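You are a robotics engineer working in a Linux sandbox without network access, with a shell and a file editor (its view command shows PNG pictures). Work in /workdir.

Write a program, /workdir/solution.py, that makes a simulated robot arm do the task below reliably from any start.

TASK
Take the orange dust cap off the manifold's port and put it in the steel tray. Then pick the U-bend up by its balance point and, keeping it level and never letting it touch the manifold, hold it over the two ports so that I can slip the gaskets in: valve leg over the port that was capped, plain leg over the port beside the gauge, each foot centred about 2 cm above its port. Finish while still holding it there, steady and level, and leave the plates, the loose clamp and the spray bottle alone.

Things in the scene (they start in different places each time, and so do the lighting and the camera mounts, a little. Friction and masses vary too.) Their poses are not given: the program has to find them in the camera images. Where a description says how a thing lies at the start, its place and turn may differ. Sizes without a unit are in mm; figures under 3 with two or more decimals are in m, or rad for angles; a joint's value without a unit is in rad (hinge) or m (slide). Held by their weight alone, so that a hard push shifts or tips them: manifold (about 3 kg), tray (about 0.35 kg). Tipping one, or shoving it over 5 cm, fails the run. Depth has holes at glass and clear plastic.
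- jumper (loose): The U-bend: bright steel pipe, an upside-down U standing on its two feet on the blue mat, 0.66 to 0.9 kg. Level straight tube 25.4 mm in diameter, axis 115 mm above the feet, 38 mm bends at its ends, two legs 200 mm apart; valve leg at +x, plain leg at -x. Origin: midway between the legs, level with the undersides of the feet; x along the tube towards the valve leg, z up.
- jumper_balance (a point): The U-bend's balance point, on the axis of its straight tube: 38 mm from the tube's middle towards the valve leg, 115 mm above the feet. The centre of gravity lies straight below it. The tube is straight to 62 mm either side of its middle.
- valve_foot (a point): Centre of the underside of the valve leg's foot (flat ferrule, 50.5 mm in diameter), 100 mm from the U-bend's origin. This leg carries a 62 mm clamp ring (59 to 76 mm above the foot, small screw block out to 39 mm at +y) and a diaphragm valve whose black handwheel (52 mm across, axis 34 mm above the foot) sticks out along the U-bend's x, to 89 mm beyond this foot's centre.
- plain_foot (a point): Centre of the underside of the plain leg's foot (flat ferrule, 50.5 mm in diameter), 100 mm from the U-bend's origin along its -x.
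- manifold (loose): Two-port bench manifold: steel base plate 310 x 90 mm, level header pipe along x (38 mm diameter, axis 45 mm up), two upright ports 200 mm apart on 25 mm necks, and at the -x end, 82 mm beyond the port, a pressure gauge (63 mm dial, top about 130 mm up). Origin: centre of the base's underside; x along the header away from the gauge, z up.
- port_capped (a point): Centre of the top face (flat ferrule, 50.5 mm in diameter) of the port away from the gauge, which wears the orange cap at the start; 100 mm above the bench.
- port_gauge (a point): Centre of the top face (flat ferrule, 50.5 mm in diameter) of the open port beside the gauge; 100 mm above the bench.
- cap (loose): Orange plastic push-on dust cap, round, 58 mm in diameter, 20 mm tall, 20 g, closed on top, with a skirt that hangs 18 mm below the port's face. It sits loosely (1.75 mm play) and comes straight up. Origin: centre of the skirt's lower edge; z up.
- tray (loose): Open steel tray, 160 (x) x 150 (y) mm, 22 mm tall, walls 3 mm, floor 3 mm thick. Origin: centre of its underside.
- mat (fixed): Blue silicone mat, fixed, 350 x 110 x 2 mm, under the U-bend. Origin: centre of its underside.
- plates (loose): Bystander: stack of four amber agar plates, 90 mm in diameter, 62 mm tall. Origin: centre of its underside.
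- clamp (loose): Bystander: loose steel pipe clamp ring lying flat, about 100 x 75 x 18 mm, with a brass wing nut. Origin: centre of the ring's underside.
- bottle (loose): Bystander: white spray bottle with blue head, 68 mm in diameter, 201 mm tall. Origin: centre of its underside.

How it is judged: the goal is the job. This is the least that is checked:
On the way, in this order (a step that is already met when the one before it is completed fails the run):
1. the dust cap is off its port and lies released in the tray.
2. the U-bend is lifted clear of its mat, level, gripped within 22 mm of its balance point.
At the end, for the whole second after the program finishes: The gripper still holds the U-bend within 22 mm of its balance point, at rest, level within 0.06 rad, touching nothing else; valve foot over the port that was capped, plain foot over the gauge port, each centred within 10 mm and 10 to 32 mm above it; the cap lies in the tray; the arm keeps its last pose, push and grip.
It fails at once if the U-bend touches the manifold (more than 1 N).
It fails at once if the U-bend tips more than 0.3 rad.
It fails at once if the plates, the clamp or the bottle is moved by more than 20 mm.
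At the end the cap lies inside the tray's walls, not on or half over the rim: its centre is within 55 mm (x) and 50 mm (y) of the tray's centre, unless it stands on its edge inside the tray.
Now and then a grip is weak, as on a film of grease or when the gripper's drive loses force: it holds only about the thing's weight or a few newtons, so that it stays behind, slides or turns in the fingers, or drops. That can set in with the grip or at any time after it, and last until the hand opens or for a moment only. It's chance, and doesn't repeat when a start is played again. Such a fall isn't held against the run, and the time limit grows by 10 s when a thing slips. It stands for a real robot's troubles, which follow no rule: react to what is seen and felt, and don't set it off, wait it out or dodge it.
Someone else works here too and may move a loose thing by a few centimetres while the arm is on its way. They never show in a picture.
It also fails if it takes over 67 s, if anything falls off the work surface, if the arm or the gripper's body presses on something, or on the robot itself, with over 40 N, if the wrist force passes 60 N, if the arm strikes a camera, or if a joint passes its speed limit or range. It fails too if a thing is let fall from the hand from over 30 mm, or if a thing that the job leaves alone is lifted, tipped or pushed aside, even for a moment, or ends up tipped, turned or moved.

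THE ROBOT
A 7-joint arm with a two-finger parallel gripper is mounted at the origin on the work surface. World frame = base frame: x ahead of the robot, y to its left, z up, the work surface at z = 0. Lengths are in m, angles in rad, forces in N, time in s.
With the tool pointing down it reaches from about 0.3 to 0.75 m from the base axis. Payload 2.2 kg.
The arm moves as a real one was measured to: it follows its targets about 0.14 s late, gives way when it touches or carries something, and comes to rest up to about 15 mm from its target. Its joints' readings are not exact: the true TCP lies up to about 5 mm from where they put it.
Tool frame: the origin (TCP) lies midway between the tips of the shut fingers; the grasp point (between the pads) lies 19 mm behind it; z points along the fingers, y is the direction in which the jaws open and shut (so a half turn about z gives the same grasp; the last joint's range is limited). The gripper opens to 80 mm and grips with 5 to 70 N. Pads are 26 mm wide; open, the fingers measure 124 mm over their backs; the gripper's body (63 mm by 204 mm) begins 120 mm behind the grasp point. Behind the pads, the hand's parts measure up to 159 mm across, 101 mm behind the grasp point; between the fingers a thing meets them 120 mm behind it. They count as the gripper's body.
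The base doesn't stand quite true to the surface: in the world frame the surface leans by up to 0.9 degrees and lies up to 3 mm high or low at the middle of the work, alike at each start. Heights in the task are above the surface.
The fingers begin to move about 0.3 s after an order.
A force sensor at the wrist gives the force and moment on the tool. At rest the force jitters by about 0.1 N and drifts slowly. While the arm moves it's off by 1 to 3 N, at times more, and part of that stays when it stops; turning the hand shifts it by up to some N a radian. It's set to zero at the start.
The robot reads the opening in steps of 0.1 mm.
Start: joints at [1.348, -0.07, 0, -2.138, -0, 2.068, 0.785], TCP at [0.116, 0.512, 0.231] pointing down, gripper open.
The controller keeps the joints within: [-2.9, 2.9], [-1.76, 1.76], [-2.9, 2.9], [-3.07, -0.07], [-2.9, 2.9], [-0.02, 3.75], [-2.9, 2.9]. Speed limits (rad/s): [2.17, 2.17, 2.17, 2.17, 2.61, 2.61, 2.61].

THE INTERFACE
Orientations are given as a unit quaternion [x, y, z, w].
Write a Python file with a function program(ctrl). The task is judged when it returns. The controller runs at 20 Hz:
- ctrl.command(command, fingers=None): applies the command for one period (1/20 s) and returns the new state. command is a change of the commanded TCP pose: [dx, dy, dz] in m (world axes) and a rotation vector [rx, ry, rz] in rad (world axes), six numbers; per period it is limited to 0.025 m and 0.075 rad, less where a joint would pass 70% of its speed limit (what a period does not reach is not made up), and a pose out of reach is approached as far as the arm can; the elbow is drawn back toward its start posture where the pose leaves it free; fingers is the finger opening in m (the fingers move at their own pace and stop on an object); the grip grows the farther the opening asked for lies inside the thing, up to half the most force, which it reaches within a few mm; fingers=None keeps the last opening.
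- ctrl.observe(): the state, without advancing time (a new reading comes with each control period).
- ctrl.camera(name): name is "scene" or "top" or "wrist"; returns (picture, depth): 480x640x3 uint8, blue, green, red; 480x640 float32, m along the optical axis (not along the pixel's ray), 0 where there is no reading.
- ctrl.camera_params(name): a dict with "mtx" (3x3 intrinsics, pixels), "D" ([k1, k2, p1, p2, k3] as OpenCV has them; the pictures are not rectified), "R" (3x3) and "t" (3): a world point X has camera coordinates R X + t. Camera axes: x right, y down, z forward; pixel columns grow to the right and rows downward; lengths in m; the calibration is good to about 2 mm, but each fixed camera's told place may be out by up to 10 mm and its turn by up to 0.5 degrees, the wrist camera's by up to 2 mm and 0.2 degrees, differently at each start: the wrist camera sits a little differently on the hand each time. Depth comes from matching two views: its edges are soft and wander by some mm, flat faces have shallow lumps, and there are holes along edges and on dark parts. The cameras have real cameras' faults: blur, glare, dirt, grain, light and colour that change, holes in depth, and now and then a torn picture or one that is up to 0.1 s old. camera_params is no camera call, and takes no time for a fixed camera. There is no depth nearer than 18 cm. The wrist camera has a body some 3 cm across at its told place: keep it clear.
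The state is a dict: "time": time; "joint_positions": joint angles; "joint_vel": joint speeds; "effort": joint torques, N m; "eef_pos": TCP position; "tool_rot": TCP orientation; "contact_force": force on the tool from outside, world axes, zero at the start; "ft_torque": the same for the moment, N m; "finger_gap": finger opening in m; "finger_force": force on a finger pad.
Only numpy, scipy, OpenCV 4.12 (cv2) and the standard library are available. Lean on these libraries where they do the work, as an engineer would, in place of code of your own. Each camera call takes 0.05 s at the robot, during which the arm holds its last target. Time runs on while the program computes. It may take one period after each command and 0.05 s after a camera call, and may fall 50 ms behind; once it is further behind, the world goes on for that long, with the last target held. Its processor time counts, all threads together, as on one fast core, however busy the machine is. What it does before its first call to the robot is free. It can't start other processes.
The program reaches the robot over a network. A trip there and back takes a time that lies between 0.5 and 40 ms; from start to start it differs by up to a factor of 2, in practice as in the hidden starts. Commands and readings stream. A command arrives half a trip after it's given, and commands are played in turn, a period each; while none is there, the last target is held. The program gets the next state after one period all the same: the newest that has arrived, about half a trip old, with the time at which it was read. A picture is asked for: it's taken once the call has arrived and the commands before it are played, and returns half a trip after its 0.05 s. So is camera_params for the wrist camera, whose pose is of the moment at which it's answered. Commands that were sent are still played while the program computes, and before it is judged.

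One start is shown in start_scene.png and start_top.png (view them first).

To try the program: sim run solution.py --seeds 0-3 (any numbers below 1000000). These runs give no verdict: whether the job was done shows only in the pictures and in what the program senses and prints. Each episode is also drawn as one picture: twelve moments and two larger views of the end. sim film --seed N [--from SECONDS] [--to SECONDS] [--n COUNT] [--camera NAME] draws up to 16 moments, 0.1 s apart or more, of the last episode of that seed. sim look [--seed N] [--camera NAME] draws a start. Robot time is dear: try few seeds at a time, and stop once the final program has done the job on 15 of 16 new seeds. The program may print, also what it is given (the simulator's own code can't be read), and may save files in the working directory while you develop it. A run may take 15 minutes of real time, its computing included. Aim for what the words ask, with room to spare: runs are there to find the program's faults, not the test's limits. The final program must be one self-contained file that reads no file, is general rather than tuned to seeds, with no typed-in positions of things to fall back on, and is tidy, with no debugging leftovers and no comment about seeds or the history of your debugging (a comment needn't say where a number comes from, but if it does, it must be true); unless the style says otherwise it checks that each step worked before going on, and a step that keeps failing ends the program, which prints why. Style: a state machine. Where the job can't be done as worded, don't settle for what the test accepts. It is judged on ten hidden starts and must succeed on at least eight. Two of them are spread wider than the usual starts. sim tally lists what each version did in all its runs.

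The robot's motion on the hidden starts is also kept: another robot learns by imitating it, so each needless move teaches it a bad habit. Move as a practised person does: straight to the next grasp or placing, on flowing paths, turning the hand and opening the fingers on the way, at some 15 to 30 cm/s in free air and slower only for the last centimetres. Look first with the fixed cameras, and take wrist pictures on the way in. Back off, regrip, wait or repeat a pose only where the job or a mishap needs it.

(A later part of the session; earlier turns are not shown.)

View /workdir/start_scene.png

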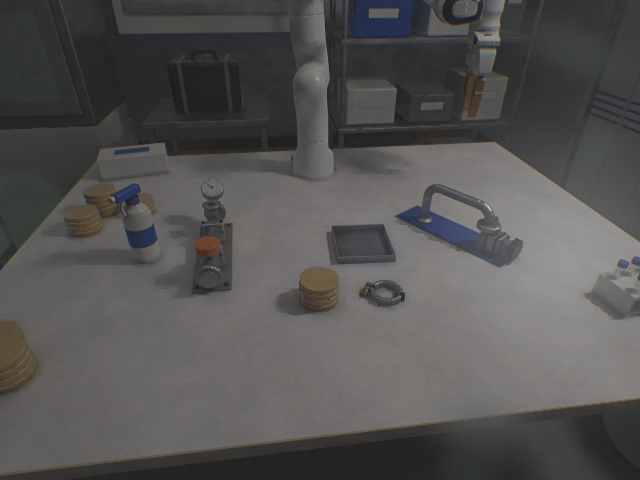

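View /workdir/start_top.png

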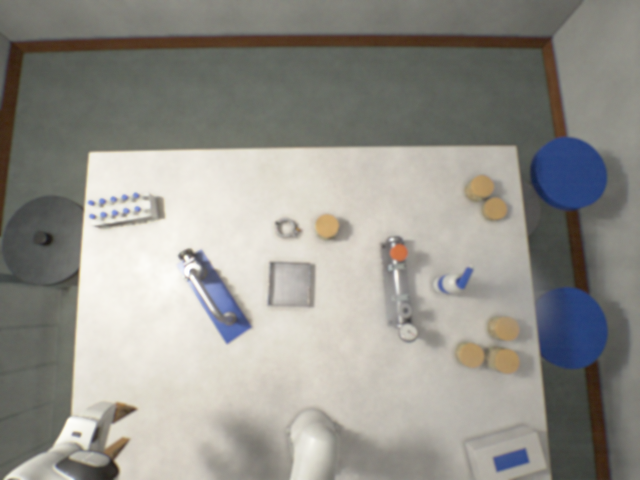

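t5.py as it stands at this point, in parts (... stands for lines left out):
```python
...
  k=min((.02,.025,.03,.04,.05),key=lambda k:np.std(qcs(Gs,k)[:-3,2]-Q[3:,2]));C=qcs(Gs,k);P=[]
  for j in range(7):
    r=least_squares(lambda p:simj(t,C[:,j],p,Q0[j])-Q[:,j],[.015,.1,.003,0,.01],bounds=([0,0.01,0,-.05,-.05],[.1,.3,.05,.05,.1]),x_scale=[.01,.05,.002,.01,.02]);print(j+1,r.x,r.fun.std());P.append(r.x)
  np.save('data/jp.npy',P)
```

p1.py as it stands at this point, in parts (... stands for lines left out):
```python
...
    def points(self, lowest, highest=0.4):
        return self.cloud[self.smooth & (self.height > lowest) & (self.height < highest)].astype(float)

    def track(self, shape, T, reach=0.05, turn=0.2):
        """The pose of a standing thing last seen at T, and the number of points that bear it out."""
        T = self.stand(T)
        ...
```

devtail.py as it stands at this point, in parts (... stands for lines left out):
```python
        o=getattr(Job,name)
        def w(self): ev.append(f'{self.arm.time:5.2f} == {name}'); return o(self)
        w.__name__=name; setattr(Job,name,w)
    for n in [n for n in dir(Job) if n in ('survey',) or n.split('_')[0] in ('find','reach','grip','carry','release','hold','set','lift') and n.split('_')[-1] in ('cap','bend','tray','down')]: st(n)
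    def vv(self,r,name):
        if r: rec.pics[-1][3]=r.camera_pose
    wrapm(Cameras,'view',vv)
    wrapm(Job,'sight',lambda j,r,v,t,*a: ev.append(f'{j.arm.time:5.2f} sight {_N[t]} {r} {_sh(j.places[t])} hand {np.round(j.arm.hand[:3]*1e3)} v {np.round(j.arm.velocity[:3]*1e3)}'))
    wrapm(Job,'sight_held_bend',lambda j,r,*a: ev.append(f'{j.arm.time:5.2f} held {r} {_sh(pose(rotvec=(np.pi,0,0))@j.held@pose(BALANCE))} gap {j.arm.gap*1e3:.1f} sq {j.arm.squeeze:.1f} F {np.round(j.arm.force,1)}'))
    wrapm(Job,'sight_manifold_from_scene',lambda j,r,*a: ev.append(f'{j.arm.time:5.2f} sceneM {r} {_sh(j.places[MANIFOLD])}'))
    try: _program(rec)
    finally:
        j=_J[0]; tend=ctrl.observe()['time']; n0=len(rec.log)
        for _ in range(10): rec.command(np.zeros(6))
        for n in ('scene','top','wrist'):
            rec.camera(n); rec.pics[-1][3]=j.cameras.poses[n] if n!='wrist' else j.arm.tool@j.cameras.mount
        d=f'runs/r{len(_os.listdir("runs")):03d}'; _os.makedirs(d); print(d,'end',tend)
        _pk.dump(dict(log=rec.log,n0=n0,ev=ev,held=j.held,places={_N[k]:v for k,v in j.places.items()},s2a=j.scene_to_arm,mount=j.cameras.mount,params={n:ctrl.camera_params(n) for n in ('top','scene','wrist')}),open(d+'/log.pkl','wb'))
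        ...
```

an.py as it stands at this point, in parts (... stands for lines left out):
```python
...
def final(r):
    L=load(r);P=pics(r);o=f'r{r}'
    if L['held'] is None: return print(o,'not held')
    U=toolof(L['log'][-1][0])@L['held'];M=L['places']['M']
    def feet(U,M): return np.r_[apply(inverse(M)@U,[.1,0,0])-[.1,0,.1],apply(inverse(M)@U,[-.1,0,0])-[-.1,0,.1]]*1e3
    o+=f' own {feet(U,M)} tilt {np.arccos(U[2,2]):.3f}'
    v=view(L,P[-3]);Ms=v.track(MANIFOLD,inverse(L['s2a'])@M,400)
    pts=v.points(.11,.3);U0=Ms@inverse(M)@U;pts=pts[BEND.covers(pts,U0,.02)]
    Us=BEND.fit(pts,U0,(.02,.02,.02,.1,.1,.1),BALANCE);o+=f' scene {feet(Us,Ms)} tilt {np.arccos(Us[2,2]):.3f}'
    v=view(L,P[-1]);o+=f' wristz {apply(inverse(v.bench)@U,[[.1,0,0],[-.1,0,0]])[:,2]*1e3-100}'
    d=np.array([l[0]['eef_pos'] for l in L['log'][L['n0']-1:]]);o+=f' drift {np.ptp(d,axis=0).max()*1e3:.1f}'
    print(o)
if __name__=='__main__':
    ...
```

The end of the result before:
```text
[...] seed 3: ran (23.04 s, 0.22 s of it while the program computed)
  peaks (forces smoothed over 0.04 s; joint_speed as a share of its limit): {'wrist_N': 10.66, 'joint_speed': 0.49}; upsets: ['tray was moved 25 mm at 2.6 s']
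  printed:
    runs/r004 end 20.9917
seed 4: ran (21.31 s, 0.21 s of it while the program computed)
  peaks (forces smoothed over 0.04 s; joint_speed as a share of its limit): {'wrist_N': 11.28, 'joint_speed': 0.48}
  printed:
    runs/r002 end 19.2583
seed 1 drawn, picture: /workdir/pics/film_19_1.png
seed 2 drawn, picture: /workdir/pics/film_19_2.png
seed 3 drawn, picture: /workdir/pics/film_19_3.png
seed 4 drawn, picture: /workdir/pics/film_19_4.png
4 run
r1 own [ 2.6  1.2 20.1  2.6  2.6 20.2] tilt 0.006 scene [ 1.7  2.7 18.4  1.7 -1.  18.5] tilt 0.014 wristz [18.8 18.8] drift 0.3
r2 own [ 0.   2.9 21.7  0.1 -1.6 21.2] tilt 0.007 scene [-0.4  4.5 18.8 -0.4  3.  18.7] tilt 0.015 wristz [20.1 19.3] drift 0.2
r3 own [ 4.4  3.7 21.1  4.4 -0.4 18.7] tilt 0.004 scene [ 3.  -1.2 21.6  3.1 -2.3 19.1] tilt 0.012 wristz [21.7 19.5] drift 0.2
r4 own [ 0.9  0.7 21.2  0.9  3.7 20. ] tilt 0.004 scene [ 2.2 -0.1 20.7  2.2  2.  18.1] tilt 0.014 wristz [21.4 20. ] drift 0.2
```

```bash
cd /workdir; sed -i 's#d=f.runs/r{len(_os.listdir("runs")):03d}.; _os.makedirs(d); print#d=_mk(); print#' devtail.py; cat >> devtail.py <<'E'
def _mk():
    for k in range(999):
        try: _os.mkdir(f'runs/r{k:03d}'); return f'runs/r{k:03d}'
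        except FileExistsError: pass
E
cat > t6.py <<'E'
import t5
from t5 import *
t,Q,Gs=data(0)
def mk(W):
    def ik_step(q,G,k):
        T=flange(q);J=jac(q,T[:3,3]);P=np.linalg.pinv(J);q=q+k*(np.eye(7)-P@J)@(W*(Q0-q))
        for _ in range(2):
            T=flange(q);q=q+np.linalg.pinv(jac(q,T[:3,3]))@np.r_[G[:3,3]-T[:3,3],rotvec_of(G@inverse(T))]
        return q
    return ik_step
for W in ([0,0,1,0,0,0,0],[0,1,1,1,1,1,0],[0,1,1,1,1,1,1]):
    t5.ik_step=mk(np.array(W))
    for k in (.03,.04,.05,.06,.1): print(W,k,np.std(qcs(Gs,k)[:-3,2]-Q[3:,2]))
E
python3 t6.py
```

```text
[0, 0, 1, 0, 0, 0, 0] 0.03 0.05465782903131039
[0, 0, 1, 0, 0, 0, 0] 0.04 0.023521177419975524
[0, 0, 1, 0, 0, 0, 0] 0.05 0.018838812216698506
[0, 0, 1, 0, 0, 0, 0] 0.06 0.03812165036196038
[0, 0, 1, 0, 0, 0, 0] 0.1 0.10125818563432042
[0, 1, 1, 1, 1, 1, 0] 0.03 0.01821105868673944
[0, 1, 1, 1, 1, 1, 0] 0.04 0.034810307682444135
[0, 1, 1, 1, 1, 1, 0] 0.05 0.05840110010095111
[0, 1, 1, 1, 1, 1, 0] 0.06 0.07878193375156096
[0, 1, 1, 1, 1, 1, 0] 0.1 0.1319062557106664
[0, 1, 1, 1, 1, 1, 1] 0.03 0.0388527097870806
[0, 1, 1, 1, 1, 1, 1] 0.04 0.06513427971883196
[0, 1, 1, 1, 1, 1, 1] 0.05 0.09033444987167984
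[0, 1, 1, 1, 1, 1, 1] 0.06 0.11142551651098606
[0, 1, 1, 1, 1, 1, 1] 0.1 0.16489967602324346
```

```bash
cd /workdir; cat > t6.py <<'E'
from t5 import *
for r in (0,3,4):
  t,Q,Gs=data(r,12);C=np.array([ik_step(np.array([np.interp(t[i]+.12,t,Q[:,j]) for j in range(7)]),G,0) for i,G in enumerate(Gs)]);P=[]
  for j in range(7):
    f=least_squares(lambda p:simj(t,C[:,j],p,Q0[j])-Q[:,j],[.015,.1,.003,0,.01],bounds=([0,0.01,0,-.05,-.05],[.1,.3,.05,.05,.1]),x_scale=[.01,.05,.002,.01,.02]);print(r,j+1,f.x,round(f.fun.std(),4));P.append(f.x)
  if r==0: np.save('data/jp.npy',P)
E
python3 t6.py; cat runs/r001/ev.txt | sed -n 1,24p
```

```text
0 1 [ 0.0011  0.1591  0.0118 -0.0035  0.0001] 0.007
0 2 [0.0174 0.1269 0.0046 0.0109 0.09  ] 0.0082
0 3 [ 0.0009  0.1869  0.0136  0.0035 -0.0499] 0.0069
0 4 [0.0172 0.1473 0.0036 0.0063 0.071 ] 0.0113
0 5 [ 0.0169  0.1513  0.0002 -0.0031 -0.    ] 0.0081
0 6 [0.0087 0.1096 0.004  0.0043 0.0667] 0.0103
0 7 [ 0.0162  0.1621  0.0049 -0.0028 -0.0167] 0.009
3 1 [ 0.0021  0.1222  0.0055 -0.0035  0.0333] 0.0061
3 2 [0.0143 0.1345 0.0048 0.0107 0.0868] 0.0089
3 3 [0.     0.1184 0.0001 0.004  0.0267] 0.0057
3 4 [0.0102 0.1727 0.0036 0.0025 0.06  ] 0.0088
3 5 [ 0.021   0.1902  0.0088 -0.0065 -0.05  ] 0.0053
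3 6 [0.012  0.1112 0.0101 0.0057 0.0318] 0.009
3 7 [ 0.0173  0.1099  0.     -0.0017  0.0357] 0.0074
4 1 [ 0.0012  0.1463  0.0078 -0.0045  0.015 ] 0.007
4 2 [0.0143 0.1306 0.0055 0.0129 0.0934] 0.0078
4 3 [ 0.0015  0.1887  0.0133  0.0036 -0.0499] 0.0062
4 4 [0.0194 0.1532 0.006  0.0064 0.0577] 0.0106
4 5 [ 0.0197  0.1911  0.008  -0.0039 -0.05  ] 0.0079
4 6 [0.0101 0.1169 0.004  0.0028 0.0484] 0.0102
4 7 [ 0.0204  0.176   0.0027 -0.0016 -0.0499] 0.0085
 0.00 == survey
 0.36 == reach_cap
 2.97 sight M True  480.3 -213.1   -5.9 r[-0.011  0.007 -0.243] hand [433.   5. 228.] v [ 175. -239.  -46.]
 3.38 sight M True  479.9 -212.3   -5.3 r[-0.01   0.006 -0.243] hand [495. -88. 197.] v [ 151. -239.  -77.]
 3.78 sight M True  479.1 -211.5   -4.7 r[-0.009  0.006 -0.244] hand [ 547. -181.  166.] v [ 123. -230.  -78.]
 4.04 sight M True  479.2 -210.5   -4.0 r[-0.011  0.007 -0.245] hand [ 569. -223.  142.] v [  78. -134.  -94.]
 4.31 sight M True  479.8 -210.6   -3.4 r[-0.011  0.006 -0.244] hand [ 578. -233.  123.] v [ 27. -13. -64.]
 4.58 sight M True  479.8 -210.9   -3.2 r[-0.011  0.007 -0.245] hand [ 583. -233.  108.] v [ 22.  -4. -64.]
 4.88 == grip_cap
 5.73 == carry_cap
 6.54 sight T True  628.1   37.1   -8.1 r[0.012 0.017 3.016] hand [ 578. -217.  128.] v [16. 88. 94.]
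 6.95 sight T True  625.4   36.6   -7.9 r[0.012 0.015 3.018] hand [ 599. -116.  121.] v [ 46. 310. -51.]
 7.36 sight T True  642.0   24.8   -7.7 r[0.01  0.02  3.016] hand [613. -10.  77.] v [  32.  248. -134.]
 7.62 sight T True  642.4   24.7   -7.4 r[0.008 0.023 3.021] hand [619.  29.  48.] v [ 29. 105. -96.]
 7.89 sight T True  642.9   26.5   -7.2 r[0.009 0.023 3.02 ] hand [636.  26.  34.] v [ 66. -25. -43.]
 8.15 sight T True  642.4   26.8   -6.8 r[0.012 0.022 3.014] hand [642.  24.  19.] v [ 16.  -4. -69.]
 8.50 == release_cap
 8.95 == reach_bend
 9.97 sight U False  492.6  351.3    0.0 r[ 0.     0.    -0.314] hand [633.  82. 105.] v [-62. 208. 200.]
10.38 sight U True  478.9  345.2   -7.6 r[-0.018  0.004 -0.247] hand [580. 203. 152.] v [-156.  350.   96.]
10.85 sight U True  478.5  345.0   -7.7 r[-0.018  0.003 -0.243] hand [522. 313. 154.] v [-123.  211.  -13.]
11.12 sight U True  479.7  343.9   -7.6 r[-0.018  0.002 -0.241] hand [505. 337. 146.] v [-45.  53. -31.]
11.38 sight U True  479.8  343.8   -7.6 r[-0.018  0.003 -0.242] hand [508. 335. 137.] v [ 26. -13. -38.]
11.63 sight U True  479.7  344.1   -7.6 r[-0.018  0.003 -0.241] hand [516. 335. 113.] v [  29.    6. -109.]
```

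```bash
cd /workdir; cat > t7.py <<'E'
from t5 import *
from scipy.ndimage import gaussian_filter1d as gf
rows=[[] for _ in range(7)]
W,h=1800,190;im=np.full((7*h,W,3),255,'u1')
for r in range(5):
  t,Q,Gs=data(r,12);C=np.array([ik_step(np.array([np.interp(t[i]+.12,t,Q[:,j]) for j in range(7)]),G,0) for i,G in enumerate(Gs)])
  T=np.arange(.5,11.5,.025);tt=np.c_[t-.05,t-1e-4].ravel()
  for j in range(7):
    c=gf(np.interp(T,tt,np.c_[np.r_[Q0[j],C[:-1,j]],C[:,j]].ravel()),2);q=gf(np.interp(T+.14,t,Q[:,j]),2);qd=np.gradient(q,T);qdd=np.gradient(qd,T)
    rows[j].append(np.c_[np.sign(qd),qd,qdd,np.ones_like(T),c-q][np.abs(qd)>.03])
    if r==0:
      X=T/T[-1]*W;cv2.line(im,(0,j*h+h//2),(W,j*h+h//2),(180,)*3)
      for y,cc in ((np.clip(c-q,-.08,.08)/.08,(0,0,255)),(np.clip(qd/.8,-1,1),(255,0,0))): cv2.polylines(im,[np.int32(np.c_[X,j*h+h/2-y*h/2.1])],0,cc,1,cv2.LINE_AA)
cv2.imwrite('m_d.png',im)
for j in range(7):
    for A in [np.vstack(rows[j])]+rows[j][:0]:
        x=np.linalg.lstsq(A[:,:4],A[:,4],rcond=None)[0];print(j+1,x,A[:,4].std().round(4),(A[:,:4]@x-A[:,4]).std().round(4),[np.linalg.lstsq(B[:,:4],B[:,4],rcond=None)[0][0].round(3).item() for B in rows[j]])
E
python3 t7.py
```

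View /workdir/m_d.png

```text
1 [-0.0005  0.02   -0.0004  0.0029] 0.009 0.0075 [-0.003, 0.003, -0.002, 0.001, -0.001]
2 [ 0.0149  0.0751 -0.0006 -0.0111] 0.044 0.0086 [0.016, 0.014, 0.016, 0.013, 0.016]
3 [-0.0046  0.0223 -0.0043 -0.0024] 0.0074 0.0071 [-0.007, -0.0, -0.005, -0.005, -0.005]
4 [ 0.0135  0.0807 -0.0039 -0.0055] 0.0464 0.0121 [0.009, 0.02, 0.019, 0.005, 0.013]
5 [ 0.0138  0.0159 -0.011   0.0044] 0.0168 0.0071 [0.01, 0.02, 0.011, 0.013, 0.012]
6 [ 0.0008  0.0487  0.0004 -0.0035] 0.0152 0.0108 [0.001, -0.002, -0.001, 0.004, 0.003]
7 [ 0.0106  0.016  -0.0039  0.0023] 0.0162 0.0079 [0.011, 0.015, 0.009, 0.008, 0.007]
```

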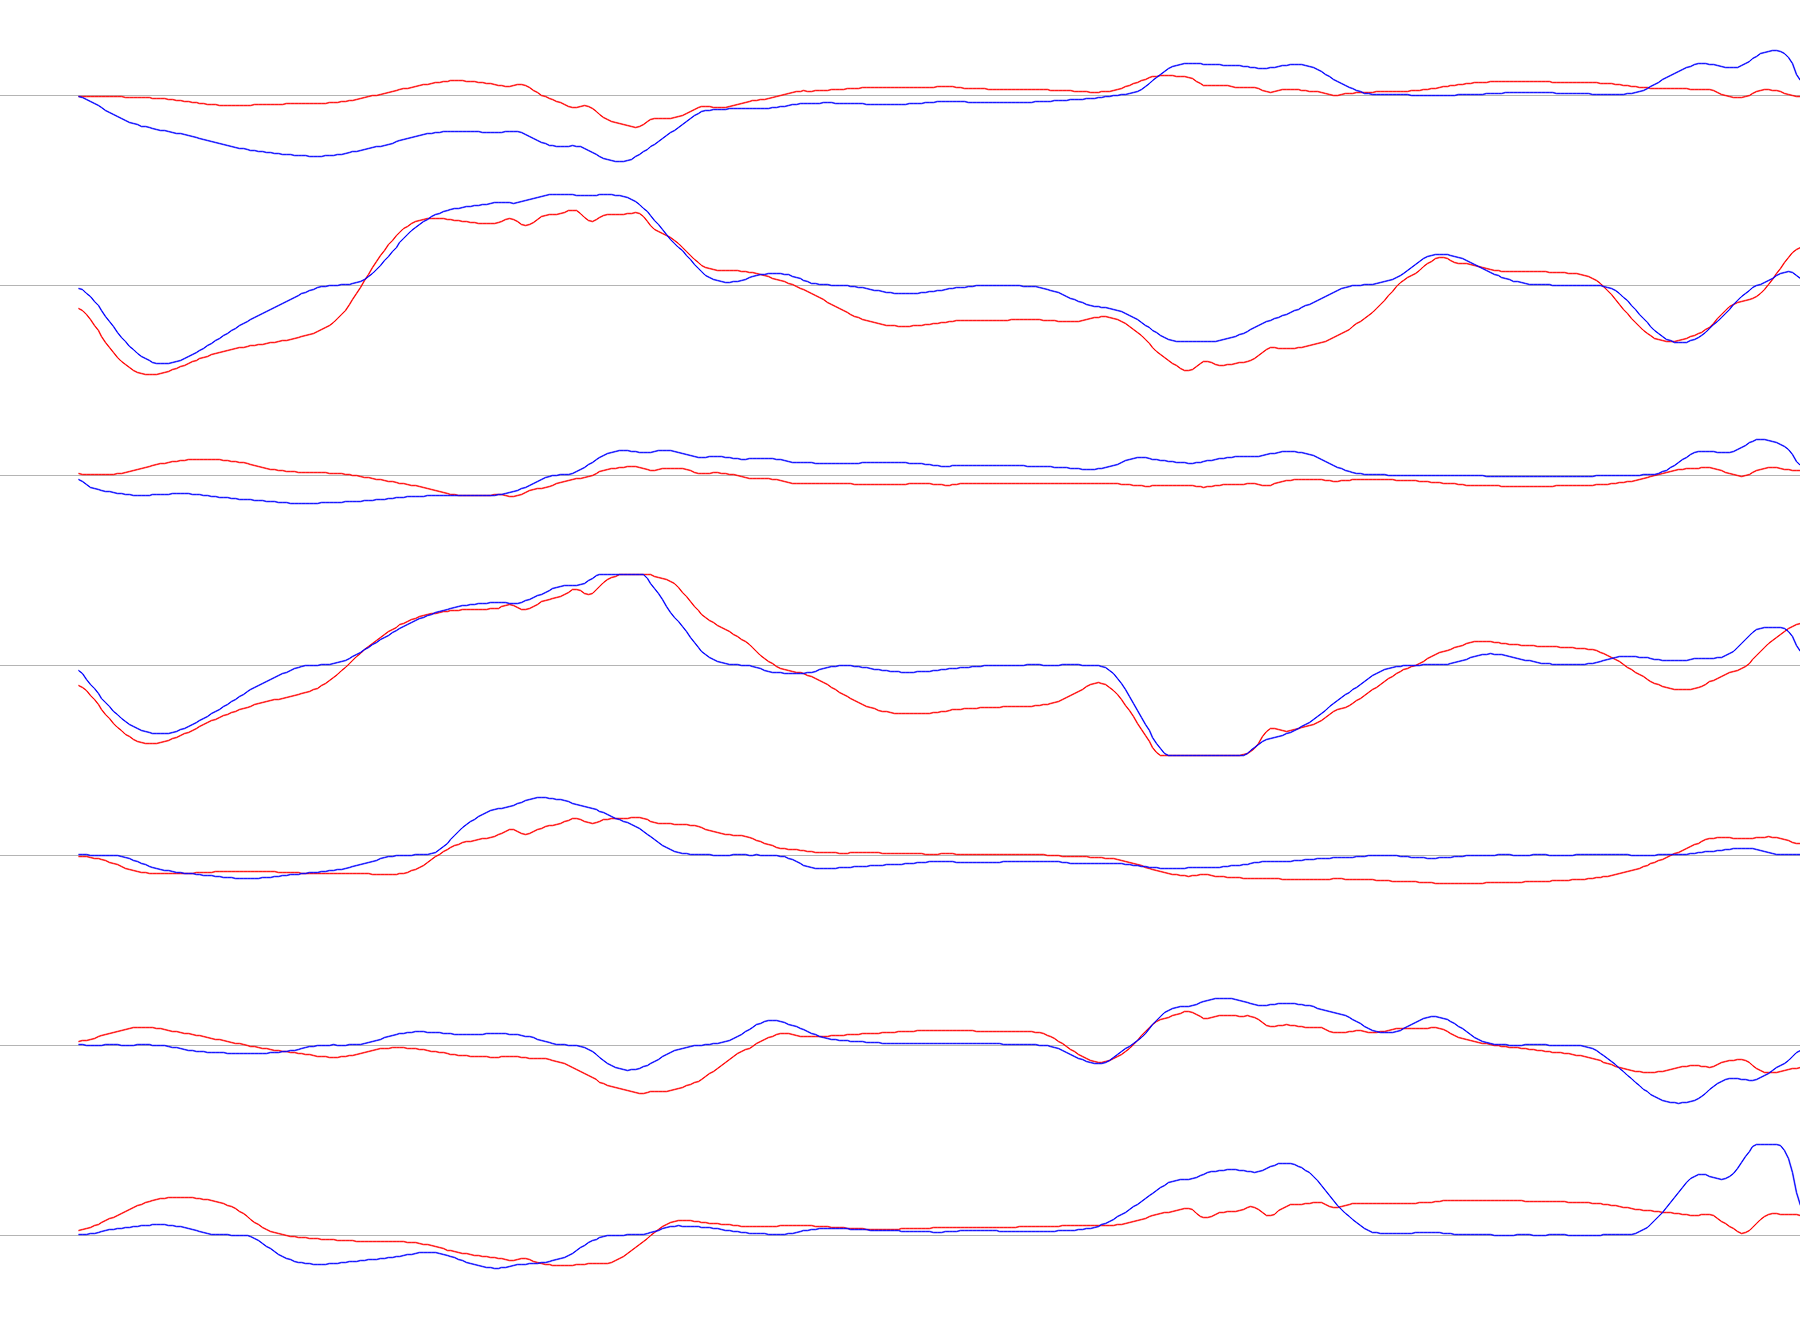

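```bash
cd /workdir; python3 - <<'E'
s=open('solution.py').read()
def rep(a,b):
    global s
    assert s.count(a)==1,(s.count(a),a); s=s.replace(a,b)
rep("0.28, 0.18, 0.10, 0.9","0.26, 0.17, 0.10, 0.9")
rep("MAT_HEIGHT = 0.002\n","")
rep("GASKET_GAP = 0.021","GASKET_GAP = 0.0205")
rep("reach=0.05, turn=0.2","reach=0.06, turn=0.2")
rep("    TRIM_GAIN = 0.14\n","    ERROR_GAIN, TRIM_GAIN = 0.7, 0.24\n")
rep("""        if self.trimming:
            expected""","""        error = np.zeros(6)
        if self.trimming:
            expected""")
rep("+ self.trim - self.sent","+ self.trim + self.ERROR_GAIN * error - self.sent")
rep("""        self.arm.step(lead=0.03)        # the arm gets no commands while the picture is taken
""","""        if self.arm.time_left > 0:
            self.arm.step(lead=0.03)    # the arm gets no commands while the picture is taken
""")
rep("""    # Sink as gently as the obstacles allow, and end just after the crossing so as to arrive from above.
""","""    # Rise and sink as gently as the obstacles allow, ending just after the crossing so as to arrive from above.
    rising = next((d for d in np.arange(delay + 0.7 * crossing, rising, -0.1)
                   if clears(start[2] + rise * progress(delay + times, d), 0.010)), rising)
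""")
a=s.index("class Job:")
s=s[:a]+'''class Job:
    """Each state is a method that returns the next state, or raises Mishap to name the one that recovers."""
    MOST_TRIES = 4

    def __init__(self, ctrl):
        self.arm = Arm(ctrl)
        self.cameras = Cameras(self.arm)
        self.places = {}            # shape -> pose, in the frame of the arm's readings
        self.levels = {}            # shape -> heights of its underside in the latest sightings
        self.clutter = None         # points on top of everything else
        self.loose_cap = None       # top of the cap, if it has come to lie elsewhere than on its port
        self.scene_to_arm = None    # carries the manifold's pose in the scene camera over to the arm's frame
        self.held = None            # the U-bend's pose in the tool frame
        self.held_at_first = None
        self.held_seen_at = None

    def run(self):
        state, tries = self.survey, Counter()
        while state:
            try:
                state = state()
            except Mishap as mishap:
                print(f"{self.arm.time:.1f} s, {state.__name__}: {mishap}")
                self.arm.brake()
                self.arm.trimming = True
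                tries[state] += 1
                if tries[state] >= self.MOST_TRIES:
                    raise Failure(f"{state.__name__} keeps failing: {mishap}")
                state = mishap.state

    # ---- seeing

    def obstacles(self, without=None):
        return np.vstack([self.clutter] + [apply(flat_pose(*T[:2, 3], yaw_of(T)), shape.roof)
                                           for shape, T in self.places.items() if shape is not without])

    def sight(self, thing, shape=None):
        """Update a standing thing's pose from a wrist picture; returns whether it was seen."""
        view = self.cameras.view("wrist")
        seen = view and view.track(shape or thing, self.places[thing])
        if seen is None:
            return False
        # A stale picture shows things shifted along the hand's motion, so such a shift proves nothing.
        sweep = 0.1 * self.arm.velocity[:2]
        if norm(sweep) > 0.005:
            shift = seen[:2, 3] - self.places[thing][:2, 3]
            seen[:2, 3] -= sweep * np.clip(shift @ sweep / (sweep @ sweep), 0, 1)
        self.levels[thing].append(seen[2, 3])
        seen[2, 3] = np.median(self.levels[thing])
        self.places[thing] = seen
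        return True

    def look_about_for(self, thing):
        """Search widely, with every camera, for a thing that is not where it was."""
        for name in ("wrist", "scene", "top") * 2:
            view = self.cameras.view(name)
            seen = view and view.track(thing, self.places[thing], reach=0.12, turn=0.6)
            if seen is not None:
                self.places[thing] = seen
                return True
        return False

    def tie_scene_camera(self):
        """Note where the scene camera sees the manifold that the wrist camera has just located."""
        for _ in range(3):
            view = self.cameras.view("scene")
            seen = view and view.track(MANIFOLD, self.places[MANIFOLD])
            if seen is not None:
                self.scene_to_arm = self.places[MANIFOLD] @ inverse(seen)
                return
        raise Mishap("the scene camera does not show the manifold", self.find_cap)

    def sight_manifold_from_scene(self):
        """Update the manifold's pose from the scene camera, which can see it beneath the U-bend."""
        view = self.cameras.view("scene")
        seen = view and view.track(MANIFOLD, inverse(self.scene_to_arm) @ self.places[MANIFOLD])
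        if seen is not None:
            self.places[MANIFOLD] = self.scene_to_arm @ seen
        return seen is not None

    def sight_held_bend(self):
        """Update the U-bend's pose in the fingers from a wrist picture; returns whether it was seen."""
        view = self.cameras.view("wrist")
        if not view:
            return False
        points = apply(self.cameras.mount @ inverse(view.camera_pose), thin(view.points(0.015, 0.5), 6000))
        points = thin(points[BEND.covers(points, self.held, 0.02)], 1200)
        seen = BEND.fit(points, self.held, IN_FINGERS, BALANCE)
        if BEND.matches(points, seen).sum() < 200:
            return False
        self.held, self.held_seen_at = seen, self.arm.time
        return True

    # ---- moving

    def free_yaw(self, position, preferred):
        """The yaw nearest to the preferred one at which the hand's wide parts have room."""
        middle = neutral_yaw(position)
        yaws = middle + wrap(preferred - middle) + np.arange(-1.6, 1.61, 0.1)
        yaws = yaws[np.abs(yaws - middle) < 2.5]
        hands = np.c_[np.tile(np.r_[position, 0, 0], (len(yaws), 1)), yaws]
        obstacles = self.obstacles()
        obstacles = obstacles[np.linalg.norm(obstacles[:, :2] - position[:2], axis=1) > CAP_WIDTH / 2 + 0.01]
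        crowding = sum(np.maximum(lowest_heights(hands, HAND, obstacles, side) + 0.012 - position[2], 0)
                       for side in (0.0, 0.015, 0.03))
        return yaws[np.argmin(np.abs(wrap(yaws - preferred)) + 100 * crowding)]

    def approach(self, aim, look, hull, retry, watch=None, without=None, landing=0.0):
        """Arc to above aim(), steering by look(), and go on down to it once a late look agrees.

        Returns as the hand arrives. A touch on the way down ends the move if it comes within
        `landing` of the goal, and is a mishap otherwise.
        """
        arm = self.arm
        obstacles = self.obstacles(without)
        goal = aim()
        hover = upward(max(lowest_heights(goal, hull, obstacles)[0] + TOP_CLEARANCE - goal[2], 0.03))
        rise, cross, sink = plan_arc(arm.goal, goal + hover, hull, obstacles)
        for stroke in (rise, cross, sink):
            arm.add(*stroke)
        above_at = arm.time + cross[1] + cross[2]
        next_look, seen_at = max(above_at - 1.1, arm.time + 0.2), -np.inf
        free_force = None           # the force at the start of the last descent, once that has begun
        while free_force is None or arm.time_left > 0:
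            arm.step()
            if watch:
                watch()
            if arm.time >= next_look and (free_force is None or arm.hand[2] > goal[2] + 0.015):
                seen = look()
                next_look = arm.time + 0.2
                if seen:
                    seen_at, change = arm.time, aim() - goal
                    goal = goal + change
                    sideways = norm(change[:2]) + 0.1 * abs(change[5])
                    if free_force is not None and sideways > 0.008:
                        arm.brake()
                        return self.approach(aim, look, hull, retry, watch, without, landing)
                    duration = max(move_time(change), above_at - arm.time)
                    arm.add(change, duration)
                    if sideways > 0.008:
                        above_at = arm.time + duration
            if free_force is None:
                if arm.time > above_at - 0.3 and seen_at > above_at - 0.6:
                    arm.add(-hover, max(stroke_time(hover[2], SLOW_SPEED), arm.time_left + 0.4))
                    free_force = arm.force
                elif arm.time > above_at + 0.8:
                    raise Mishap("the thing is not where it was", retry)
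            elif arm.force[2] - free_force[2] > 6 or norm(arm.force - free_force) > 12:
                if not landing or arm.hand[2] > goal[2] + landing:
                    raise Mishap("touched something on the way down", retry)
                arm.brake()
                arm.add(upward(arm.hand[2] - arm.goal[2]), 0.3)
                return

    def start_closing(self, width):
        self.arm.wait(lambda: self.arm.is_at_goal(0.007, 0.04), 0.8)
        self.arm.opening = width - 0.012
        self.arm.step()

    def finish_closing(self, width, retry):
        """Check that the fingers have a firm hold on a thing of this width; a limp grip is taken anew."""
        arm = self.arm
        for _ in range(2):
            arm.wait(lambda: arm.gap < width + 0.002 or arm.squeeze > FIRM_SQUEEZE, 1.5)
            arm.hold_trim()
            firm = arm.wait(lambda: arm.squeeze > FIRM_SQUEEZE, 0.4)
            arm.trimming = True
            if abs(arm.gap - width) > 0.007:
                raise Mishap(f"the fingers closed to {1000 * arm.gap:.0f} mm", retry)
            if firm:
                return
            self.let_go(width + 0.02)
            self.start_closing(width)
        raise Mishap("the grip stays limp", retry)

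    def let_go(self, opening):
        arm = self.arm
        arm.opening, before = opening, arm.gap
        if not arm.wait(lambda: arm.gap > min(before + 0.008, opening - 0.002), 2.0):
            raise Failure("the fingers do not open")

    def back_up(self, height):
        rise = max(height - self.arm.goal[2], 0)
        self.arm.add(upward(rise), stroke_time(rise, RISE_SPEED))
        self.arm.finish()

    # ---- states: the first look

    def survey(self):
        for name in ("top", "top", "scene"):
            view = self.cameras.view(name)
            if not view:
                continue
            heights = HeightMap(view)
            scores, poses = zip(*heights.find((CAPPED_MANIFOLD, BEND, TRAY)))
            if all(np.greater(scores, (0.7, 0.7, 0.5))):
                break
        else:
            raise Mishap("the manifold, the U-bend and the tray are not all to be seen", self.survey)
        clutter = heights.obstacles()
        clutter = clutter[np.linalg.norm(clutter[:, :2] - self.arm.hand[:2], axis=1) > 0.1]
        for thing, T in zip((MANIFOLD, BEND, TRAY), poses):
            self.places[thing], self.levels[thing] = T, deque(maxlen=5)
            clutter = clutter[~thing.covers(clutter, T, 0.015)]
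        self.clutter = clutter
        self.arm.read()
        return self.reach_cap

    # ---- states: the cap

    def cap_top(self):
        return apply(self.places[MANIFOLD], CAP_SEAT) if self.loose_cap is None else self.loose_cap

    def reach_cap(self):
        on_port = self.loose_cap is None
        depth = CAP_GRIP_DEPTH if on_port else CAP_GRIP_DEPTH - 0.003
        yaw = self.free_yaw(self.cap_top() - (0, 0, depth), yaw_of(self.places[MANIFOLD]))

        def look():
            if on_port:
                return self.sight(MANIFOLD, CAPPED_MANIFOLD)
            view = self.cameras.view("wrist")
            cap = view and view.find_cap(self.loose_cap)
            if cap is None or norm(cap - self.loose_cap) > 0.08:
                return False
            self.loose_cap = cap
            return True

        self.approach(lambda: np.r_[self.cap_top() - (0, 0, depth), 0, 0, yaw], look, HAND_WITH_CAP, self.find_cap)
        return self.grip_cap

    def grip_cap(self):
        self.start_closing(CAP_WIDTH)
        if self.loose_cap is None:
            self.tie_scene_camera()
        self.finish_closing(CAP_WIDTH, self.find_cap)
        return self.carry_cap

    def carry_cap(self):
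        arm = self.arm
        yaw = self.free_yaw(self.places[TRAY][:3, 3], (arm.hand[5] + self.bend_grasp()[5]) / 2)
        height = TRAY_FLOOR + CAP_HEIGHT - CAP_GRIP_DEPTH + 0.004

        def watch():
            if arm.gap < CAP_WIDTH - 0.008:
                raise Mishap("the cap slipped from the fingers", self.find_cap)

        self.approach(lambda: np.r_[apply(self.places[TRAY], (0, 0, height)), 0, 0, yaw], lambda: self.sight(TRAY),
                      HAND_WITH_CAP, self.find_tray, watch, landing=0.012)
        return self.release_cap

    def release_cap(self):
        self.let_go(OPEN_FOR_CAP)
        return self.check_cap

    def check_cap(self):
        """Rise out of the tray, seeing on the way that the cap stays in it."""
        self.arm.add(upward(0.04), 0.8)
        self.arm.wait(lambda: self.arm.time_left < 0.55, 1.0)
        for _ in range(3):
            view = self.cameras.view("wrist")
            if view:
                local = apply(inverse(self.places[TRAY]), view.points(0.014, 0.07))
                if (np.abs(local[:, :2]) < (0.05, 0.05)).all(1).sum() > 500:
                    return self.reach_bend
        raise Mishap("the cap is not in the tray", self.find_cap)

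    def find_cap(self):
        """After a mishap with the cap: see whether it is on its port, in the tray or elsewhere."""
        self.let_go(OPEN_FOR_CAP)
        self.back_up(0.16)
        for name in ("wrist", "scene", "top") * 2:
            view = self.cameras.view(name)
            cap = view and view.find_cap(self.arm.hand)
            if cap is not None:
                break
        else:
            raise Mishap("the cap is nowhere to be seen", self.find_cap)
        self.look_about_for(MANIFOLD)
        self.look_about_for(TRAY)
        if (np.abs(apply(inverse(self.places[TRAY]), cap)) < (0.052, 0.047, 0.032)).all():
            return self.reach_bend
        off_seat = np.abs(apply(inverse(self.places[MANIFOLD]), cap) - CAP_SEAT)
        self.loose_cap = None if (off_seat < (0.01, 0.01, 0.004)).all() else cap
        if self.scene_to_arm is None and self.sight(MANIFOLD):
            self.tie_scene_camera()
        return self.reach_cap

    def find_tray(self):
        """After a mishap over the tray: rise with the cap and look again."""
        self.back_up(0.15)
        if not self.look_about_for(TRAY):
            raise Mishap("the tray is nowhere to be seen", self.find_tray)
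        return self.carry_cap

    # ---- states: the U-bend

    def bend_grasp(self):
        """The hand vector that grips the balance point, with the camera over the valve if the wrist can."""
        bend = self.places[BEND]
        grasps = [bend @ pose(BALANCE) @ tool_pose((0, 0, -PAD_DEPTH, 0, 0, turn)) for turn in (0, np.pi)]

        def twist(grasp):
            hands = hand_vector(grasp), hand_vector(self.places[MANIFOLD] @ inverse(bend) @ grasp)
            return max(abs(hand[5] - neutral_yaw(hand)) for hand in hands)

        return hand_vector(grasps[0] if twist(grasps[0]) < 2.6 else min(grasps, key=twist))

    def reach_bend(self):
        def watch():
            if self.arm.hand[2] > 0.06:
                self.arm.opening = OPEN_FOR_BEND

        if self.scene_to_arm is None:
            raise Failure("the manifold has not been located well enough to hold the U-bend over it")
        self.approach(self.bend_grasp, lambda: self.sight(BEND), HAND, self.find_bend, watch)
        return self.grip_bend

    def grip_bend(self):
        self.start_closing(TUBE_WIDTH)
        self.finish_closing(TUBE_WIDTH, self.find_bend)
        self.held = inverse(self.arm.tool) @ self.places[BEND]
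        if not any(self.sight_held_bend() for _ in range(3)):
            raise Mishap("the U-bend is not to be seen in the fingers", self.find_bend)
        if norm(apply(self.held, BALANCE) - (0, 0, -PAD_DEPTH)) > 0.011:
            raise Mishap("the grip is off the balance point", self.find_bend)
        self.held_at_first = self.held
        return self.lift_bend

    def check_grip(self, max_age=0.45):
        """Raise a mishap if the U-bend has left the fingers or is on its way out of them."""
        arm = self.arm
        if arm.gap < TUBE_WIDTH - 0.009:
            raise Mishap("the U-bend slipped from the fingers", self.find_bend)
        if arm.squeeze < FIRM_SQUEEZE:
            raise Mishap("the grip has gone limp", self.set_down_bend)
        if arm.time - self.held_seen_at >= max_age:
            if not self.sight_held_bend() and arm.time - self.held_seen_at > 1.0:
                raise Mishap("the U-bend is not to be seen in the fingers", self.set_down_bend)
            slide = norm(apply(self.held, BALANCE) - apply(self.held_at_first, BALANCE))
            turn = norm(rotvec_of(inverse(self.held_at_first) @ self.held))
            if slide > 0.004 or turn > 0.05:
                raise Mishap(f"the U-bend slid {1000 * slide:.0f} mm and turned {turn:.2f} rad in the fingers",
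                             self.set_down_bend)

    def lift_bend(self):
        """Start straight up, and carry on only when the U-bend has come along."""
        arm = self.arm
        clear = arm.hand[2] + 0.008
        arm.add(upward(0.05), 1.1)
        while arm.hand[2] < clear:
            arm.step()
            self.check_grip(max_age=np.inf)
            if arm.time_left < -0.5:
                raise Mishap("the U-bend does not come up", self.set_down_bend)
        self.check_grip(max_age=0.0)
        return self.carry_bend

    def hold_pose(self):
        return hand_vector(self.places[MANIFOLD] @ pose((0, 0, PORT_Z + GASKET_GAP)) @ inverse(self.held))

    def carry_bend(self):
        self.approach(self.hold_pose, self.sight_manifold_from_scene, HAND_WITH_BEND, self.find_ports,
                      self.check_grip, without=BEND)
        return self.hold_bend

    def hold_bend(self):
        """Come to rest, and measure both feet against their ports."""
        arm = self.arm

        def settled():
            self.check_grip(max_age=np.inf)
            return arm.time_left < -LAG and arm.is_at_goal(0.002, 0.012) and norm(arm.velocity[:3]) < 0.01

        for _ in range(4):
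            arm.wait(settled, arm.time_left + 1.0)
            if not any(self.sight_manifold_from_scene() for _ in range(3)):
                raise Mishap("the manifold is not where it was", self.find_ports)
            self.check_grip(max_age=0.0)
            feet = np.array([(PORT_X, 0, 0), (-PORT_X, 0, 0)])
            misses = apply(inverse(self.places[MANIFOLD]) @ arm.tool @ self.held, feet) - feet - (0, 0, PORT_Z)
            aside, gaps = np.linalg.norm(misses[:, :2], axis=1), misses[:, 2]
            level = norm(tilt_to((arm.tool @ self.held)[:3, 2])) < 0.035
            if aside.max() < 0.004 and np.abs(gaps - GASKET_GAP).max() < 0.004 and level:
                print(f"Holding the U-bend: feet {1000 * gaps[0]:.0f} and {1000 * gaps[1]:.0f} mm above the ports, "
                      f"at most {1000 * aside.max():.1f} mm off centre.")
                return None
            change = self.hold_pose() - arm.goal
            if norm(change[:3]) > 0.012:
                return self.carry_bend
            arm.add(change, move_time(change, SLOW_SPEED))
        raise Mishap("the feet do not come to rest over the ports", self.hold_bend)

    def find_ports(self):
        """After a mishap over the manifold: rise with the U-bend and look again."""
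        self.back_up(self.hold_pose()[2] + 0.04)
        if not self.look_about_for(MANIFOLD):
            raise Mishap("the manifold is nowhere to be seen", self.find_ports)
        return self.carry_bend

    def set_down_bend(self):
        """Stand a slipping U-bend on the nearest clear patch of bench, so as to grip it anew."""
        arm = self.arm
        self.sight_held_bend()
        bend = arm.tool @ self.held
        bench = self.places[BEND][2, 3]
        if bend[2, 3] < bench + 0.006 and norm(bend[:2, 3] - self.places[BEND][:2, 3]) < 0.02:
            return self.find_bend       # it still stands where it stood
        shifts = np.mgrid[-0.12:0.121:0.06, -0.5:0.501:0.025].reshape(2, -1).T
        shifts = shifts[np.argsort(np.linalg.norm(shifts, axis=1))]
        hands = arm.hand + np.c_[shifts, np.zeros((len(shifts), 4))]
        free = lowest_heights(hands, HAND_WITH_BEND, self.obstacles(BEND), 0.025) < BALANCE[2] - PAD_DEPTH + 0.005
        free &= np.abs(np.hypot(hands[:, 0], hands[:, 1]) - 0.54) < 0.18
        if free.any():
            self.places[BEND] = flat_pose(*(bend[:2, 3] + shifts[free.argmax()]), yaw_of(bend), bench)

        def watch():
            if arm.gap < TUBE_WIDTH - 0.009:
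                raise Mishap("the U-bend slipped from the fingers", self.find_bend)

        self.approach(lambda: hand_vector(self.places[BEND] @ pose((0, 0, -0.004)) @ inverse(self.held)),
                      self.sight_held_bend, HAND_WITH_BEND, self.set_down_bend, watch, BEND, landing=0.025)
        arm.finish()
        return self.find_bend

    def find_bend(self):
        """After a mishap with the U-bend: open the hand and see where it stands."""
        if self.held is not None:
            self.places[BEND], self.held = self.arm.tool @ self.held, None
        self.let_go(OPEN_FOR_CAP)
        if not self.sight(BEND):
            self.back_up(0.2)
            if not self.look_about_for(BEND):
                raise Failure("the U-bend is not standing anywhere near where it was")
        return self.reach_bend


def program(ctrl):
    try:
        Job(ctrl).run()
    except Failure as failure:
        print(f"Stopped: {failure}")
'''
rep("CAP_GRIP_DEPTH = 0.018 ","FIRM_SQUEEZE = 15.0\nCAP_GRIP_DEPTH = 0.018 ")
rep("""    def step(self, lead=0.0):""","""    def hold_trim(self):
        \"\"\"Stop correcting errors, so as not to fight a contact.\"\"\"
        self.trimming = False

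    def step(self, lead=0.0):""")
rep("def __init__(self, parts, low, high, lowest_point):","def __init__(self, parts, low, high, lowest_point, least_points):")
rep("are ignored\n","are ignored\n        self.least_points = least_points        # a sighting needs this many points on the surface\n")
s=s.replace("135), 0.015)","135), 0.015, 500)").replace("128), 0.015)","128), 0.015, 350)").replace("22), 0.008)","22), 0.008, 150)")
rep("def track(self, shape, T, least, reach","def track(self, shape, T, reach")
rep("if at least `least` points bear it out","or None if too few points bear it out")
rep("if len(around) < least:","if len(around) < shape.least_points:")
rep("len(around) < least or","len(around) < shape.least_points or")
s=s.replace('''    def hold_trim(self):
        """Stop correcting errors, so as not to fight a contact."""
        self.trimming = False

''','').replace("arm.hold_trim()","arm.trimming = False        # so as not to fight the contact")
open('solution.py','w').write(s)
d=open('devtail.py').read()
d=d.replace("lambda j,r,v,t,*a:","lambda j,r,t,*a:").replace("'set','lift')","'set','lift','check')").replace("'down')]","'ports') and n!='check_grip']").replace("for _ in range(10): rec.command(np.zeros(6))\n        for n in ('scene','top','wrist'):\n            rec.camera(n);","for n in ('top','top','scene','top','wrist'):\n            rec.camera(n);j.arm.read();")
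open('devtail.py','w').write(d)
a=open('an.py').read()
a=a.replace("toolof(L['log'][-1][0])@L['held']","toolof(P[-1][1])@L['held']").replace("inverse(L['s2a'])@M,400)","inverse(L['s2a'])@M)").replace("[l[0]['eef_pos'] for l in L['log'][L['n0']-1:]]","[p[1]['eef_pos'] for p in P[-6:]]")
open('an.py','w').write(a)
E
sh go.sh 5-8; python3 an.py final 5 8; python3 an.py plot 5
```

View /workdir/m_d.png

```text
seed 5: ran (21.67 s, 0.2 s of it while the program computed)
  peaks (forces smoothed over 0.04 s; joint_speed as a share of its limit): {'wrist_N': 9.49, 'joint_speed': 0.38}
  printed:
    Holding the U-bend: feet 20 and 20 mm above the ports, at most 2.1 mm off centre.
    runs/r007 end 20.0083
seed 6: ran (20.27 s, 0.23 s of it while the program computed)
  peaks (forces smoothed over 0.04 s; joint_speed as a share of its limit): {'wrist_N': 9.34, 'joint_speed': 0.55}
  printed:
    Holding the U-bend: feet 21 and 21 mm above the ports, at most 3.2 mm off centre.
    runs/r006 end 18.5917
seed 7: ran (24.52 s, 0.28 s of it while the program computed)
  peaks (forces smoothed over 0.04 s; joint_speed as a share of its limit): {'wrist_N': 8.43, 'joint_speed': 0.39}
  printed:
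    6.4 s, carry_cap: the cap slipped from the fingers
    Holding the U-bend: feet 19 and 18 mm above the ports, at most 2.1 mm off centre.
    runs/r008 end 22.8583
seed 8: ran (18.57 s, 0.28 s of it while the program computed)
  peaks (forces smoothed over 0.04 s; joint_speed as a share of its limit): {'wrist_N': 8.91, 'joint_speed': 0.48}; upsets: ['tray was moved 16 mm at 6.8 s']
  printed:
    Holding the U-bend: feet 21 and 20 mm above the ports, at most 3.1 mm off centre.
    runs/r005 end 16.9
seed 5 drawn, picture: /workdir/pics/film_23_5.png
seed 6 drawn, picture: /workdir/pics/film_23_6.png
seed 7 drawn, picture: /workdir/pics/film_23_7.png
seed 8 drawn, picture: /workdir/pics/film_23_8.png
4 run
r5 own [ 2.5  0.2 21.3  2.5  1.9 20.4] tilt 0.009 scene [ 3.3  1.4 19.9  3.3 -4.4 19.6] tilt 0.020 wristz [20.7 19.9] drift 0.2
r6 own [ 2.3  1.6 21.   2.3 -1.9 20.6] tilt 0.011 scene [ 3.   3.9 21.3  3.   2.7 19.9] tilt 0.011 wristz [21.4 20.9] drift 0.8
r7 own [ 0.8 -3.1 20.8  0.8 -0.9 20.5] tilt 0.011 scene [ 1.6  1.6 17.4  1.6 -2.3 16.5] tilt 0.010 wristz [19.  18.7] drift 1.7
r8 own [ 0.9  1.7 19.3  0.9 -0.7 18.4] tilt 0.011 scene [ 1.5 -0.3 18.3  1.6 -4.8 15.4] tilt 0.050 wristz [19.8 19.3] drift 0.3
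```

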